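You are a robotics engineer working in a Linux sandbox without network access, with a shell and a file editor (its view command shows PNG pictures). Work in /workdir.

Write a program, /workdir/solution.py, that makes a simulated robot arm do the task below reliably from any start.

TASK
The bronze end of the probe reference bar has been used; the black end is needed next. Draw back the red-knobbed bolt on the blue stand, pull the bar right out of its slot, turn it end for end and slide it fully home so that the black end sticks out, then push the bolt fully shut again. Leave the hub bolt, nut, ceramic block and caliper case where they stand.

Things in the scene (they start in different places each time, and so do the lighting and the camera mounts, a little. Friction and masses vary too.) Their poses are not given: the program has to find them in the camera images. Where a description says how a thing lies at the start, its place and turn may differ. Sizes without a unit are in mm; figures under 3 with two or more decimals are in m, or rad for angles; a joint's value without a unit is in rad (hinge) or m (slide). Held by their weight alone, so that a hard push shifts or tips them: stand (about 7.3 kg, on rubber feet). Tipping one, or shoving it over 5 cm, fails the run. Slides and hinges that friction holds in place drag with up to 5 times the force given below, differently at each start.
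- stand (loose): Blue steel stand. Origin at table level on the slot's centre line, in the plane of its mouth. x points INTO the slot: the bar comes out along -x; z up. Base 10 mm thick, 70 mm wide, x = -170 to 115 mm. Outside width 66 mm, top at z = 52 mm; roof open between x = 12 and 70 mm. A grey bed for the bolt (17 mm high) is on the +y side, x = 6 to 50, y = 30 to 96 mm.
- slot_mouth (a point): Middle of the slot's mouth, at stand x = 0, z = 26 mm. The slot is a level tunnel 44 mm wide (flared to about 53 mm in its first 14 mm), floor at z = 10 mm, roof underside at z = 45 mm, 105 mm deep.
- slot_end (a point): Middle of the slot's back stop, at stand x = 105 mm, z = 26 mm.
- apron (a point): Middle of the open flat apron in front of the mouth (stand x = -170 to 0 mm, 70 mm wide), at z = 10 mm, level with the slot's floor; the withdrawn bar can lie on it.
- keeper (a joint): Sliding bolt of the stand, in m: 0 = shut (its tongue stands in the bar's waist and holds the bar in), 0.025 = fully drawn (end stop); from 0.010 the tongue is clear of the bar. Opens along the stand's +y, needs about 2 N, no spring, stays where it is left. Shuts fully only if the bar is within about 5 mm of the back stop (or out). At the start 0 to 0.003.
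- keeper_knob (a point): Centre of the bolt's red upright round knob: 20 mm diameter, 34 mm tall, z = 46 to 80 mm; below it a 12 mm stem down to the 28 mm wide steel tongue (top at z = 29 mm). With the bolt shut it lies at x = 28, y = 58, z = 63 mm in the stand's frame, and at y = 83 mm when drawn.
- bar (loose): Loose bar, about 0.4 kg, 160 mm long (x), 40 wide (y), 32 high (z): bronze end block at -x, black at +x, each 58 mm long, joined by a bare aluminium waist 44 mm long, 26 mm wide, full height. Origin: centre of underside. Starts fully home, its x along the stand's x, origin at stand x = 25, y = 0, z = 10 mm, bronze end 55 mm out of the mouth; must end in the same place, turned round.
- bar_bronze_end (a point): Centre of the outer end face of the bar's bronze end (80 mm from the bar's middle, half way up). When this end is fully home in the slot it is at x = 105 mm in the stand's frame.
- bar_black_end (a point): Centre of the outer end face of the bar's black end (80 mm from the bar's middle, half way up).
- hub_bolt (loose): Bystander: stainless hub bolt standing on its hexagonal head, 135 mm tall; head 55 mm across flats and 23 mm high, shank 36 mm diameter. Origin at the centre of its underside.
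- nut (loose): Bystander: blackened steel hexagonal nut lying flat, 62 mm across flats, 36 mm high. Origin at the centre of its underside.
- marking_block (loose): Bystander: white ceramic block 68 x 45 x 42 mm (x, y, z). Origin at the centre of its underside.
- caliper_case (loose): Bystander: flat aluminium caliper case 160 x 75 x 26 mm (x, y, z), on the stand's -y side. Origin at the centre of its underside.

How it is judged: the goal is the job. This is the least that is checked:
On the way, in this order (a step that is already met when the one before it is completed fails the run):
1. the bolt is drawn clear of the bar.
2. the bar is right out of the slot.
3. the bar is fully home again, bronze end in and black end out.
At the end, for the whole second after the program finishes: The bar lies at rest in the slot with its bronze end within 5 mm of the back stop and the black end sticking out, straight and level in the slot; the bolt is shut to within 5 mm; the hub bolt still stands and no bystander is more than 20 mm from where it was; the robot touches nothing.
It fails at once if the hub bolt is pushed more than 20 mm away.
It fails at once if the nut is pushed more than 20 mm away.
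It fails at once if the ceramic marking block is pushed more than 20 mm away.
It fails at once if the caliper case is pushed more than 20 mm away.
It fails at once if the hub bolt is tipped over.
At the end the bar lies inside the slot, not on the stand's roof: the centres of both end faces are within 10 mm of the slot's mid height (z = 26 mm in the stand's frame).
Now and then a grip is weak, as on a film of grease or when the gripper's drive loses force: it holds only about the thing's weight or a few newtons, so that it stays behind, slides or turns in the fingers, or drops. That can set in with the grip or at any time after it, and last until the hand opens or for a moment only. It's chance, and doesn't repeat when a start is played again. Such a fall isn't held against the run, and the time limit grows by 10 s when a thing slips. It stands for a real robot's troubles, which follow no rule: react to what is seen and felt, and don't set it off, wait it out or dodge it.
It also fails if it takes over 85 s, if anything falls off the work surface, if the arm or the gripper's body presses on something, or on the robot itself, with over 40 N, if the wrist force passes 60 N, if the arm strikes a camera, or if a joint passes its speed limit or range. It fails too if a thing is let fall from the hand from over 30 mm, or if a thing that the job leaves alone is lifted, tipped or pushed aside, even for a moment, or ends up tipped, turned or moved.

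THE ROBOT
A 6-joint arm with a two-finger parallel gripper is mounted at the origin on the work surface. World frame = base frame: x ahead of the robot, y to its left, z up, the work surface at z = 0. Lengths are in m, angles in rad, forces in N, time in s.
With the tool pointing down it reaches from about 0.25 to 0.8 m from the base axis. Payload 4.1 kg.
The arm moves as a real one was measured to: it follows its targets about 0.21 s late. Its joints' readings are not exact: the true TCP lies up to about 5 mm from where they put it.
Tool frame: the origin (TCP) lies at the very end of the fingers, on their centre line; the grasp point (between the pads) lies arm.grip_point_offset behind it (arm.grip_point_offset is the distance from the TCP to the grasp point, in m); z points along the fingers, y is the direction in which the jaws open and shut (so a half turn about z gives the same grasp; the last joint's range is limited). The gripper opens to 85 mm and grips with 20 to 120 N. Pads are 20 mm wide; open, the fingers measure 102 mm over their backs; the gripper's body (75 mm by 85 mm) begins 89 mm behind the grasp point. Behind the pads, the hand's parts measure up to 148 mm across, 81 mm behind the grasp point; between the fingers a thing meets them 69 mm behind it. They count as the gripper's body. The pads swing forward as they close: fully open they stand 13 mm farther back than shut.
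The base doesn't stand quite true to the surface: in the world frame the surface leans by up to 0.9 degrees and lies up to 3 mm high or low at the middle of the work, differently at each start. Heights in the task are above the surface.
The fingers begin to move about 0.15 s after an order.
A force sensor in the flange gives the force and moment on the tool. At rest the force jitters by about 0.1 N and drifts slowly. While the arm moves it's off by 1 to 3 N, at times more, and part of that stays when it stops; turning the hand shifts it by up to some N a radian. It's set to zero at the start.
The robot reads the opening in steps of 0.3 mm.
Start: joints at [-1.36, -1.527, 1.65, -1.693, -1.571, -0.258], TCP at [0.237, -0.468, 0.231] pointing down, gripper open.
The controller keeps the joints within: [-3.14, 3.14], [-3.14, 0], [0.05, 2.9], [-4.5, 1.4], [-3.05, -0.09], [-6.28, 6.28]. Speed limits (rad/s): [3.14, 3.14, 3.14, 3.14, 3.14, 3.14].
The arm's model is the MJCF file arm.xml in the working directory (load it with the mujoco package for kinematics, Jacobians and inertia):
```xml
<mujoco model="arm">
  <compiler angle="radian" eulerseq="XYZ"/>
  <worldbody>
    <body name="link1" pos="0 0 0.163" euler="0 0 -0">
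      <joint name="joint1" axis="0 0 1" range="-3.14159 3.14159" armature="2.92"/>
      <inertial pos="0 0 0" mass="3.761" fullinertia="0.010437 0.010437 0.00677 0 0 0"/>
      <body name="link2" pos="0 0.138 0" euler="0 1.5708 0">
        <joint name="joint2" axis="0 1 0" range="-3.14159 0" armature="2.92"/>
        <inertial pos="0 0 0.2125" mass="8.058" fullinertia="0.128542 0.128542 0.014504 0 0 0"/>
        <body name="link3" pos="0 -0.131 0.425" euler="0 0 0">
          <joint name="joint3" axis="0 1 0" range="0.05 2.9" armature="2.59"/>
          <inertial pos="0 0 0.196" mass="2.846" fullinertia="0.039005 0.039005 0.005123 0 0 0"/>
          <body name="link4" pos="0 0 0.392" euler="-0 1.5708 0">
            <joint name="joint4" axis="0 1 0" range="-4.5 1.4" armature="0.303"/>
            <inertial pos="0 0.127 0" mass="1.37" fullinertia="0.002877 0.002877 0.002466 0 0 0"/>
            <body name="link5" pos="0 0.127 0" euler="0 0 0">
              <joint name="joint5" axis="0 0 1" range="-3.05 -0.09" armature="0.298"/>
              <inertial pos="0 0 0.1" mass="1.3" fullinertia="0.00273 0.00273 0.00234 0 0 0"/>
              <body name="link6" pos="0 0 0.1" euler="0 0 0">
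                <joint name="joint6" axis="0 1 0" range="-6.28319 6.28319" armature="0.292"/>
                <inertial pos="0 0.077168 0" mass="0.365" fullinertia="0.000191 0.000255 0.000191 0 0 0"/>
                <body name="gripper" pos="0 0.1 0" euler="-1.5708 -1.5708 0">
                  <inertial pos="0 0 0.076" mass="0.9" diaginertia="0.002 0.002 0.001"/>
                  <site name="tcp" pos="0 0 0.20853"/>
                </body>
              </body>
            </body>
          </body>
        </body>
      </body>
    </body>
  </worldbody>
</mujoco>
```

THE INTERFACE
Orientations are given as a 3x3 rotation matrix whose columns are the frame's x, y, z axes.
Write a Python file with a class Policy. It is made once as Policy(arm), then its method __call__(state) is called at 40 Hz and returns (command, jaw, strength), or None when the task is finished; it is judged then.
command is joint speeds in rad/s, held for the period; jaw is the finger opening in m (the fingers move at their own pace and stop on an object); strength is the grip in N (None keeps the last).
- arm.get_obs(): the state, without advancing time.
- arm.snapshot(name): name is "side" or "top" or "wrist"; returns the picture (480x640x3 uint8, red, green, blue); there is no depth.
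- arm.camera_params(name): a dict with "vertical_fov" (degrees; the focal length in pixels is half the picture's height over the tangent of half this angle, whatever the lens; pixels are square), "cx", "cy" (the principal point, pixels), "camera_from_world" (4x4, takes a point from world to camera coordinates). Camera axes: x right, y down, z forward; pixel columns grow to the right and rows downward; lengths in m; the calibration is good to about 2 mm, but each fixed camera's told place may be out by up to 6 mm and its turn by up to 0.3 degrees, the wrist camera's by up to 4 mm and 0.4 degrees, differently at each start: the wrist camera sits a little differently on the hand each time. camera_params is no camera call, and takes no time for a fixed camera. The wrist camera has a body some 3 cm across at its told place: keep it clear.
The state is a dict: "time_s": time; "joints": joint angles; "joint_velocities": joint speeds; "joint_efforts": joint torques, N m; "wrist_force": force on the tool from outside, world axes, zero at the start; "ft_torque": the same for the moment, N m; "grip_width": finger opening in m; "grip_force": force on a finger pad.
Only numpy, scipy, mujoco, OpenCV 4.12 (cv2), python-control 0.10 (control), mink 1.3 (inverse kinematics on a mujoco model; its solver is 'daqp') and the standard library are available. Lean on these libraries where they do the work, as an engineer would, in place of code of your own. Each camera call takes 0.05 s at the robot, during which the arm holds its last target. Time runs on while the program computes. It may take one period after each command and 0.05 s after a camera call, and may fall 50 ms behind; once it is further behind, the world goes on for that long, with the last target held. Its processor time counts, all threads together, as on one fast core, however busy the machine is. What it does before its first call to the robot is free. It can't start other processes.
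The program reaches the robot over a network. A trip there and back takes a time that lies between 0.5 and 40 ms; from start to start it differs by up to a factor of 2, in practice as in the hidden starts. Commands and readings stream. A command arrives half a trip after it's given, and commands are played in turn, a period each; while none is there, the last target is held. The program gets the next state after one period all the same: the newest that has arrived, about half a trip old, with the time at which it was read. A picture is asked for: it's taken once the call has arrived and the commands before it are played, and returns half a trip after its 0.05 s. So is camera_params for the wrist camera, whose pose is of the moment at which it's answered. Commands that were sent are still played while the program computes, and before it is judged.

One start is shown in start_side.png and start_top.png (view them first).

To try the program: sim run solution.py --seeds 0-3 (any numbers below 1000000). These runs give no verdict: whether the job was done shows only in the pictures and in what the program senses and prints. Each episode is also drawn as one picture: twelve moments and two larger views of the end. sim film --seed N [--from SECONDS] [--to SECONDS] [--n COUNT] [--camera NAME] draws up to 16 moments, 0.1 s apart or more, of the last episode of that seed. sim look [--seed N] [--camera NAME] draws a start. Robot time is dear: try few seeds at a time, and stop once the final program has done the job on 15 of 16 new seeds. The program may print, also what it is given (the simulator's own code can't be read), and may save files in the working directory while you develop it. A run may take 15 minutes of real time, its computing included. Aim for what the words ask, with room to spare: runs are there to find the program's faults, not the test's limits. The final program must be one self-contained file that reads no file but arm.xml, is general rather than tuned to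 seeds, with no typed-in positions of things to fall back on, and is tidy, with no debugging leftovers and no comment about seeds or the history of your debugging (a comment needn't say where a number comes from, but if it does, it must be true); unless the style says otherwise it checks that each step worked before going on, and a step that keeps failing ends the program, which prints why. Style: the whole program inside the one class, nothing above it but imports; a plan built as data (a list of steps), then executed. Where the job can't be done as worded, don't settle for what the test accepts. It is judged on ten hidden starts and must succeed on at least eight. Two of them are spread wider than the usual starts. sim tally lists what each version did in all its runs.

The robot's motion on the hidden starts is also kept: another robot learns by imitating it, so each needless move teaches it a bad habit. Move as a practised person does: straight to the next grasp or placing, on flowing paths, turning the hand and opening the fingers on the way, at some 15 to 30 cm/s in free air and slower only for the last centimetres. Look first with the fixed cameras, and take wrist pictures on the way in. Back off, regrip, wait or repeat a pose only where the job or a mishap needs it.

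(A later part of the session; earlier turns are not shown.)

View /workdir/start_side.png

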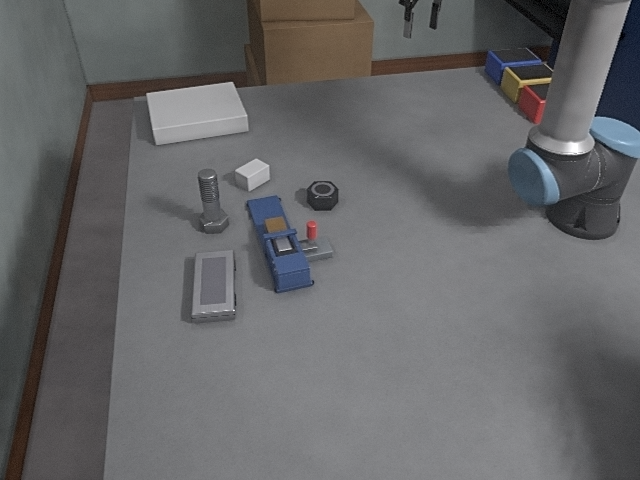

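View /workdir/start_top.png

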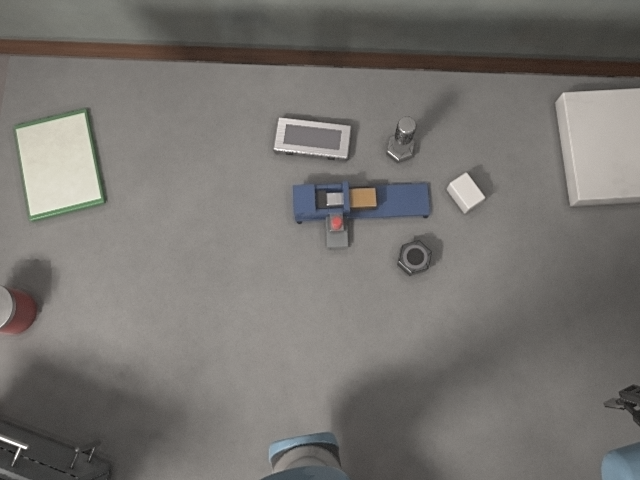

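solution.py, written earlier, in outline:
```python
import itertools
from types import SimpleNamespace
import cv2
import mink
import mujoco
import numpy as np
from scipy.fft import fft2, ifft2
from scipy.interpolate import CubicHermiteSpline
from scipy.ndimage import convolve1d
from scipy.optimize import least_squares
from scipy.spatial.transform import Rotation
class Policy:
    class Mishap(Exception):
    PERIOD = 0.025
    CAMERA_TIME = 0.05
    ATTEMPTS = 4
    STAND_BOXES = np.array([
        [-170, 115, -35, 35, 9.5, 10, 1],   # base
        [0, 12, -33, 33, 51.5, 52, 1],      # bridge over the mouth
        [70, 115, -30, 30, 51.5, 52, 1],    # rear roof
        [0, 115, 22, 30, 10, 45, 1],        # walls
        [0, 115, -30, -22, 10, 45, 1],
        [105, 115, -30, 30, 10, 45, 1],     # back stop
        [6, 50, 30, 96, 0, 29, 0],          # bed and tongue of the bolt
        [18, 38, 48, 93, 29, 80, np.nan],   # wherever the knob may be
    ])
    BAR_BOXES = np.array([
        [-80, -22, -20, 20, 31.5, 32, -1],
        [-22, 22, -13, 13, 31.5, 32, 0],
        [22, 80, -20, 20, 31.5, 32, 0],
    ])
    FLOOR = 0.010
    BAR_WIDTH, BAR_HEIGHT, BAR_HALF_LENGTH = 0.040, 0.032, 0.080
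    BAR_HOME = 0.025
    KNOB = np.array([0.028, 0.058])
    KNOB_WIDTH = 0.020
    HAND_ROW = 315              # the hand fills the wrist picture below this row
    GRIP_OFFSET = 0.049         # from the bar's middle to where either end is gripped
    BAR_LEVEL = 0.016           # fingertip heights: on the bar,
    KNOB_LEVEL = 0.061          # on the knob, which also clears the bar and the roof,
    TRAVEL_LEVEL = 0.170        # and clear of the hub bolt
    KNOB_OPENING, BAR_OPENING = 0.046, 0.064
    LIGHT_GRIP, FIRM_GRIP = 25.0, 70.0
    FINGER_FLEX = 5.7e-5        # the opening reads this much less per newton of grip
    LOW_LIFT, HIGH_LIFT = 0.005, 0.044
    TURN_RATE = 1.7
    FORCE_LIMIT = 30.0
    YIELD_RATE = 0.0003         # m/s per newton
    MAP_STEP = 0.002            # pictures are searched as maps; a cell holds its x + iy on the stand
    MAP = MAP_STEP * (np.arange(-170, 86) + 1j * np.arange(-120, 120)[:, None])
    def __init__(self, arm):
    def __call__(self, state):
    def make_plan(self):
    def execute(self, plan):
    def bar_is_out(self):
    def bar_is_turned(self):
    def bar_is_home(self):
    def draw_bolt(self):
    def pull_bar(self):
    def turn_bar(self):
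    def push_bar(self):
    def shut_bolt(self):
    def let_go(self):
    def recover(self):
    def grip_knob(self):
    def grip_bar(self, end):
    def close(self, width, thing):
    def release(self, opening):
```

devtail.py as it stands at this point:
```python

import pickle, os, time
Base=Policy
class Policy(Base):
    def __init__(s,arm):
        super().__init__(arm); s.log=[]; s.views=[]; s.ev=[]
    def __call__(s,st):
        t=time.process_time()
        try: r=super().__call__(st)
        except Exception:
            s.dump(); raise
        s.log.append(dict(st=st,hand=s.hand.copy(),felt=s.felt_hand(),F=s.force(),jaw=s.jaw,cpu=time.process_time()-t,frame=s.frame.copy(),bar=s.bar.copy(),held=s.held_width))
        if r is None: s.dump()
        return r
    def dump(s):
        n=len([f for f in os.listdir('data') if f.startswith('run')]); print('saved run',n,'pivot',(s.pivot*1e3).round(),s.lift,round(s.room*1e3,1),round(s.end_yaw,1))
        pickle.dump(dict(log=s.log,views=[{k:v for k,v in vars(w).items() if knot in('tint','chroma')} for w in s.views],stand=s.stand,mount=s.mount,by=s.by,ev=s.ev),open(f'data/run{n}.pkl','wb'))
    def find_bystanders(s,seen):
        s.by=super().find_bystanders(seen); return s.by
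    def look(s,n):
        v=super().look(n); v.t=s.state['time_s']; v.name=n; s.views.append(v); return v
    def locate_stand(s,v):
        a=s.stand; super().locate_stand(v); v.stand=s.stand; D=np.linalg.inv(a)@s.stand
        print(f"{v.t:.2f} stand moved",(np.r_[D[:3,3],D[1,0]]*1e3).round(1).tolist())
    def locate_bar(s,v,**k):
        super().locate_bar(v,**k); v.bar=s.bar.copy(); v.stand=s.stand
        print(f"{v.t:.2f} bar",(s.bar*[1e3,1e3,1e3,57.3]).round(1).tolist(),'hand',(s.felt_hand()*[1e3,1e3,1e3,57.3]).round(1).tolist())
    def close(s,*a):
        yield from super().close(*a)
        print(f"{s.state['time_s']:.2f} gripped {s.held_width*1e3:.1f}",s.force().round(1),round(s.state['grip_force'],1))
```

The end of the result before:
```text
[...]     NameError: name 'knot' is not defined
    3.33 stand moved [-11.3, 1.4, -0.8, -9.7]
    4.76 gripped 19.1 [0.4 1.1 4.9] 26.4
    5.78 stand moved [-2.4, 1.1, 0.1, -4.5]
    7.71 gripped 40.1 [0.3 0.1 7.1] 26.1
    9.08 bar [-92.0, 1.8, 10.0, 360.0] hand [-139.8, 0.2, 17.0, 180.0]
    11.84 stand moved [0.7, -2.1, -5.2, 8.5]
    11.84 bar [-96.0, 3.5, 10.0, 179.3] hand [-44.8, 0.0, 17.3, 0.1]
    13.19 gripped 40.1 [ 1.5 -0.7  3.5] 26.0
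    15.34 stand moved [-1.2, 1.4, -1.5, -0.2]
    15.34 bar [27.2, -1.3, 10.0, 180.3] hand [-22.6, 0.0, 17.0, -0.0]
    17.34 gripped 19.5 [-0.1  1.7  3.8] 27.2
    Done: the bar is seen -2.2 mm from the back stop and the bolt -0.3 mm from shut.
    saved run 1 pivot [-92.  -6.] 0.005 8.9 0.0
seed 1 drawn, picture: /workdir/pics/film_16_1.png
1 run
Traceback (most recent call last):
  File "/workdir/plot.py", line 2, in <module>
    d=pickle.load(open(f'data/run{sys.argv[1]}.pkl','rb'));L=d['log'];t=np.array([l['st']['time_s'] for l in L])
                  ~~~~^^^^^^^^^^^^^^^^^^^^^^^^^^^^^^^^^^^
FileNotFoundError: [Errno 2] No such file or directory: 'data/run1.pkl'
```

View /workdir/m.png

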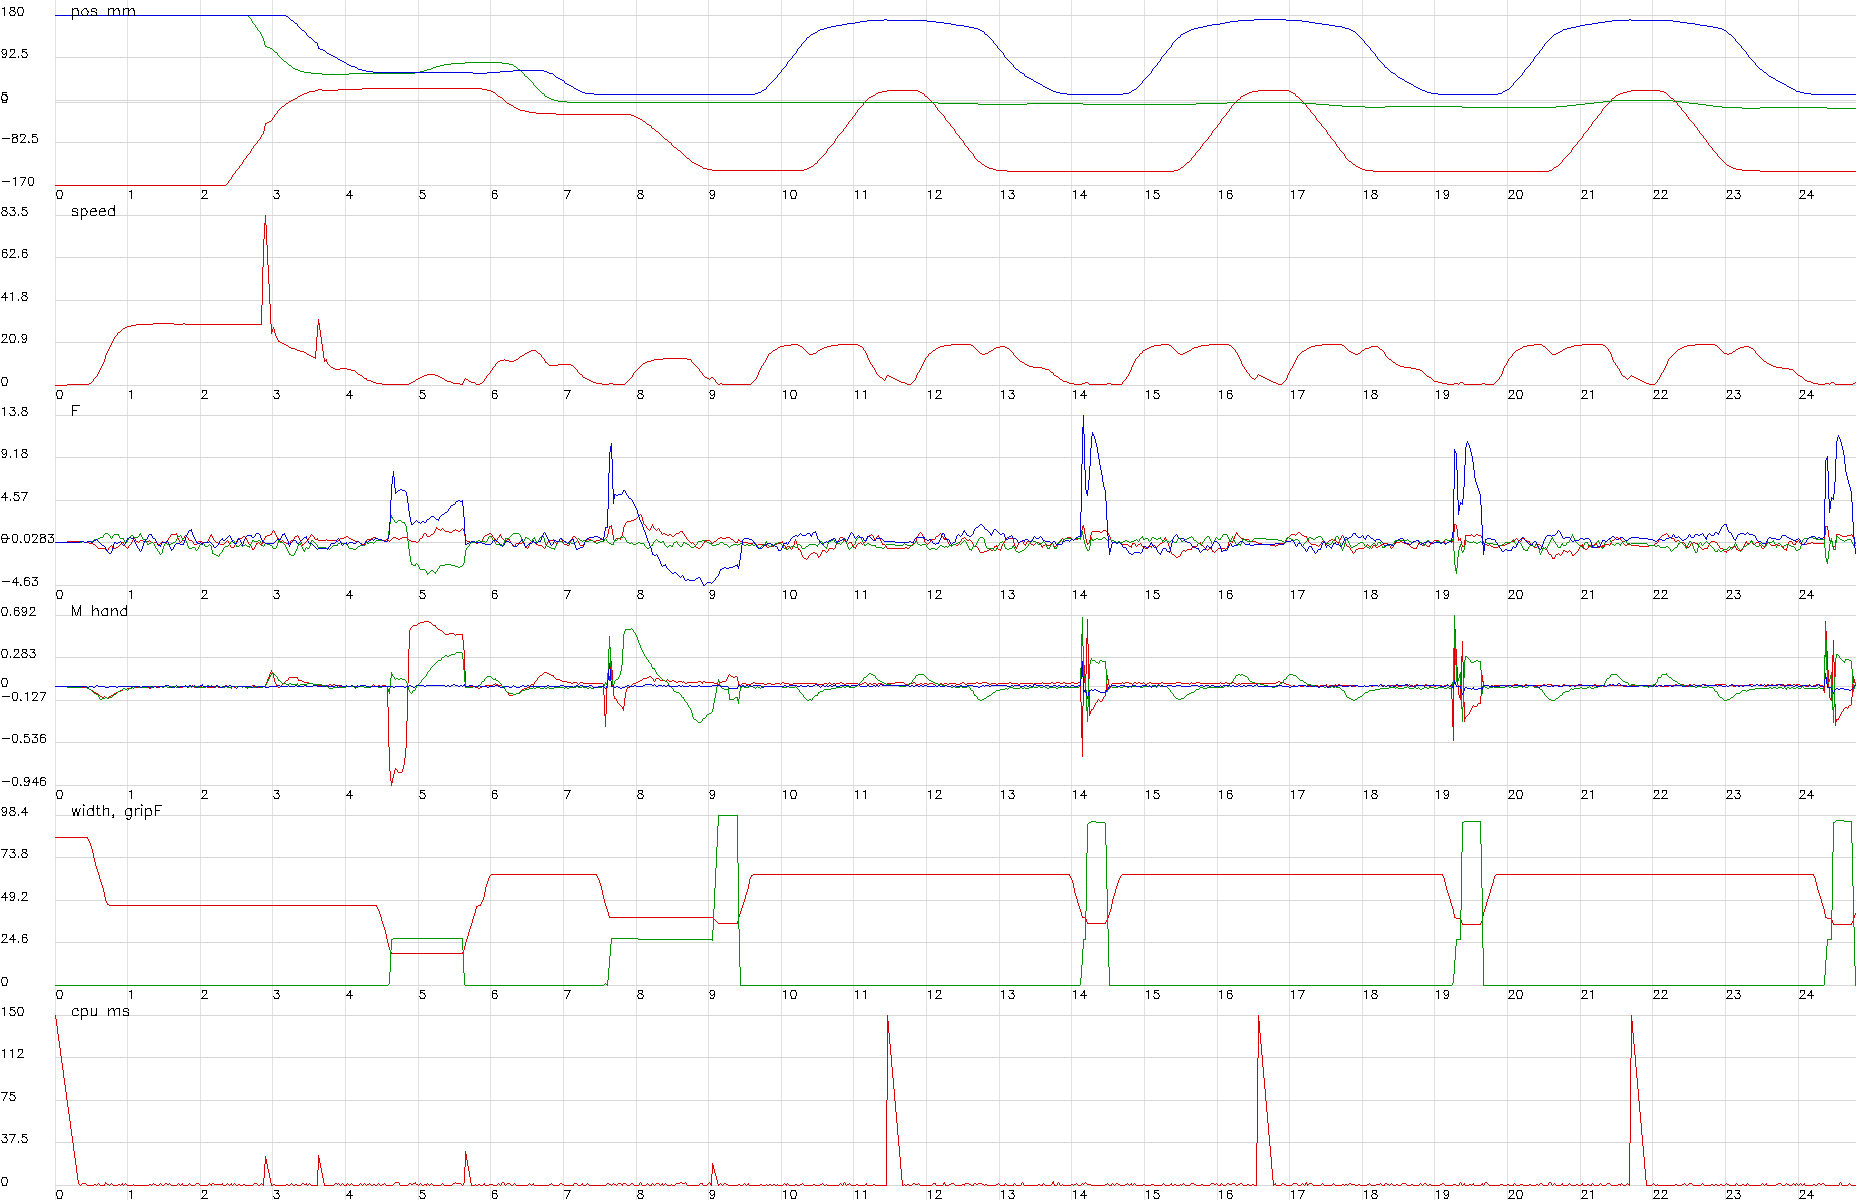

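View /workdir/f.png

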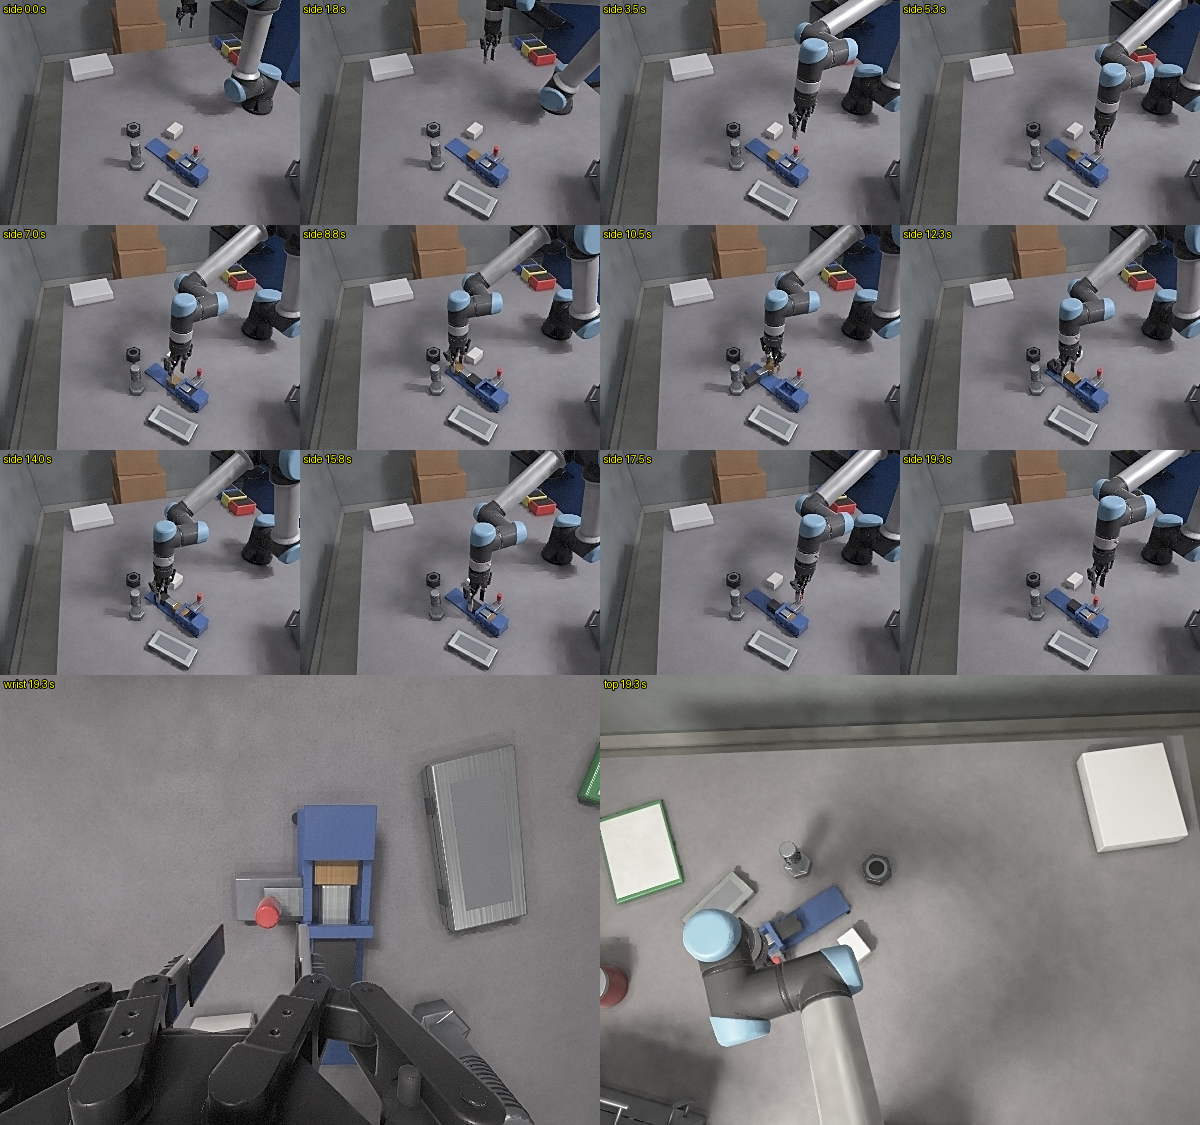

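```bash
cd /workdir; sed -i "s/knot in/k not in/" devtail.py; cat solution.py devtail.py > dev.py; sim run dev.py --seeds 3,6,22 | tee out.txt; python plot.py 1
cat > views.py <<'E'
import pickle,cv2,numpy as np,sys
from solution import Policy
p=Policy(None);rows=[]
for n in sys.argv[1:]:
    d=pickle.load(open(f'data/run{n}.pkl','rb'));o=[]
    for v in d['views'][3:8]:
        im=cv2.resize(v['picture'][:330,80:400,::-1],None,fx=1.5,fy=1.5,interpolation=cv2.INTER_CUBIC)
        def dr(T,P,c):
            for u in p.project(v['lens'],v['from_world']@T,P): cv2.circle(im,tuple(np.rint((u-[80,0]+.5)*1.5-.5).astype(int).tolist()),0,c)
        if 'stand' in v: dr(v['stand'],p.stand_edges[0],(0,255,255))
        if 'bar' in v: dr(v['stand']@p.matrix(v['bar']),p.bar_edges[0],(0,0,255))
        o.append(im)
    rows.append(np.hstack(o[1:]))
cv2.imwrite('m1.png',np.vstack(rows))
E
python views.py 1 2 3
```

View /workdir/m.png

View /workdir/m1.png

```text
seed 3: ran (33.52 s, 0.38 s of it while the program computed)
  peaks (forces smoothed over 0.04 s; joint_speed as a share of its limit): {'wrist_N': 35.38, 'joint_speed': 0.53}
  printed:
    2.58 stand moved [4.1, 1.5, -0.3, -8.7]
    4.00 gripped 19.1 [1.  3.1 5.5] 26.0
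    5.00 stand moved [-5.4, 2.8, 0.0, -7.6]
    6.92 gripped 40.2 [0.5 0.8 7.3] 26.7
    8.30 bar [-90.0, 1.8, 10.0, -0.0] hand [-138.9, 0.2, 16.9, -180.0]
    11.06 stand moved [2.4, -3.7, -0.6, 0.0]
    11.06 bar [-94.0, 4.6, 10.0, 179.0] hand [-42.7, -0.0, 17.3, -0.1]
    12.41 gripped 40.1 [ 0.6 -0.9  1.5] 26.3
    14.23 stand moved [-0.7, -0.1, -4.3, 1.4]
    14.23 bar [25.6, -0.1, 10.0, 180.0] hand [-22.7, 0.0, 17.0, -0.0]
    16.23 gripped 19.1 [0.1 5.  6.2] 26.4
    17.4 s: could not shut the bolt: the hand met 30 N.
    19.11 stand moved [-0.9, -0.7, -1.9, 2.3]
    19.11 bar [25.7, -0.2, 10.0, 179.7] hand [-113.9, 0.4, 169.9, -0.0]
    20.07 stand moved [-0.1, 0.3, 0.1, -3.4]
    21.50 gripped 19.5 [ 1.3 10.9 12. ] 26.1
    22.3 s: could not shut the bolt: the hand met 30 N.
    24.06 stand moved [0.2, -0.3, 0.1, 3.5]
    24.06 bar [25.6, -0.3, 10.0, 179.8] hand [-114.0, 0.4, 169.9, -0.0]
    25.02 stand moved [-0.2, 0.3, -0.2, -2.8]
    26.45 gripped 19.5 [ 1.3 11.1 12.4] 26.1
    27.3 s: could not shut the bolt: the hand met 31 N.
    29.00 stand moved [0.2, -0.3, 0.2, 2.4]
    29.00 bar [25.7, -0.4, 10.0, 179.7] hand [-113.9, 0.5, 169.9, -0.0]
    29.98 stand moved [-0.2, 0.3, -0.3, -2.9]
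    31.40 gripped 19.5 [ 1.4 11.7 12. ] 26.1
    32.2 s: could not shut the bolt: the hand met 31 N.
    Stopped: could not shut the bolt in 4 attempts: the hand met 31 N.
    saved run 3 pivot [-91.   1.] 0.005 8.3 0.0
seed 6: ran (24.55 s, 0.24 s of it while the program computed)
  peaks (forces smoothed over 0.04 s; joint_speed as a share of its limit): {'wrist_N': 17.78, 'joint_speed': 0.52}
  printed:
    2.58 stand moved [-0.8, -0.7, 1.8, -15.7]
    4.01 gripped 19.1 [0.6 0.6 5. ] 26.5
    5.06 stand moved [-1.2, 1.2, 1.5, -5.8]
    6.98 gripped 40.1 [0.5 0.6 9.1] 26.2
    8.7 s: could not pull the bar out: too little of the stand is in view.
    10.62 stand moved [1.4, -1.4, -3.8, 7.1]
    10.62 bar [-95.2, 2.9, 10.0, -0.9] hand [3.8, -0.1, 169.9, -180.0]
    13.12 gripped 40.1 [0.8 0.3 8.7] 25.7
    15.99 stand moved [0.6, -1.6, 0.7, -0.2]
    15.99 bar [-98.0, -0.0, 10.0, 179.9] hand [-46.0, -0.1, 16.1, -0.0]
    17.34 gripped 40.1 [1.6 0.3 4.9] 25.4
    19.23 stand moved [-0.2, -0.0, -0.0, 1.3]
    19.23 bar [26.1, -1.0, 10.0, 180.4] hand [-22.7, -0.0, 17.0, -0.0]
    21.25 gripped 19.5 [-0.5  2.6  4.8] 26.6
    Done: the bar is seen -1.1 mm from the back stop and the bolt -0.5 mm from shut.
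    saved run 2 pivot [-95.  -5.] 0.005 12.3 0.0
seed 22: ran (20.07 s, 0.17 s of it while the program computed)
  peaks (forces smoothed over 0.04 s; joint_speed as a share of its limit): {'wrist_N': 14.82, 'joint_speed': 0.58}
  printed:
    2.76 stand moved [-1.3, -2.2, -8.6, -4.9]
    4.18 gripped 19.5 [0.7 0.7 4.1] 26.9
    5.22 stand moved [0.5, 0.0, 1.1, -6.0]
    7.14 gripped 40.1 [-0.3 -1.1  1.7] 26.2
    8.54 bar [-98.0, -0.6, 10.0, -0.0] hand [-143.8, 0.1, 16.9, -180.0]
    11.29 stand moved [-0.6, 0.3, -0.4, 2.2]
    11.29 bar [-100.0, 0.6, 10.0, -179.9] hand [-50.9, 0.1, 17.1, -360.0]
    12.62 gripped 40.1 [ 0.6 -0.4  2.5] 26.3
    14.82 stand moved [-0.2, 0.1, -0.0, -0.5]
    14.82 bar [25.7, 0.6, 10.0, -180.0] hand [-22.6, 0.0, 16.9, -360.0]
    16.82 gripped 19.5 [0.2 2.2 3.9] 26.8
    Done: the bar is seen -0.7 mm from the back stop and the bolt -0.9 mm from shut.
    saved run 1 pivot [-96.   0.] 0.005 13.5 -6.3
seed 3 drawn, picture: /workdir/pics/film_19_3.png
seed 6 drawn, picture: /workdir/pics/film_19_6.png
seed 22 drawn, picture: /workdir/pics/film_19_22.png
3 run
```

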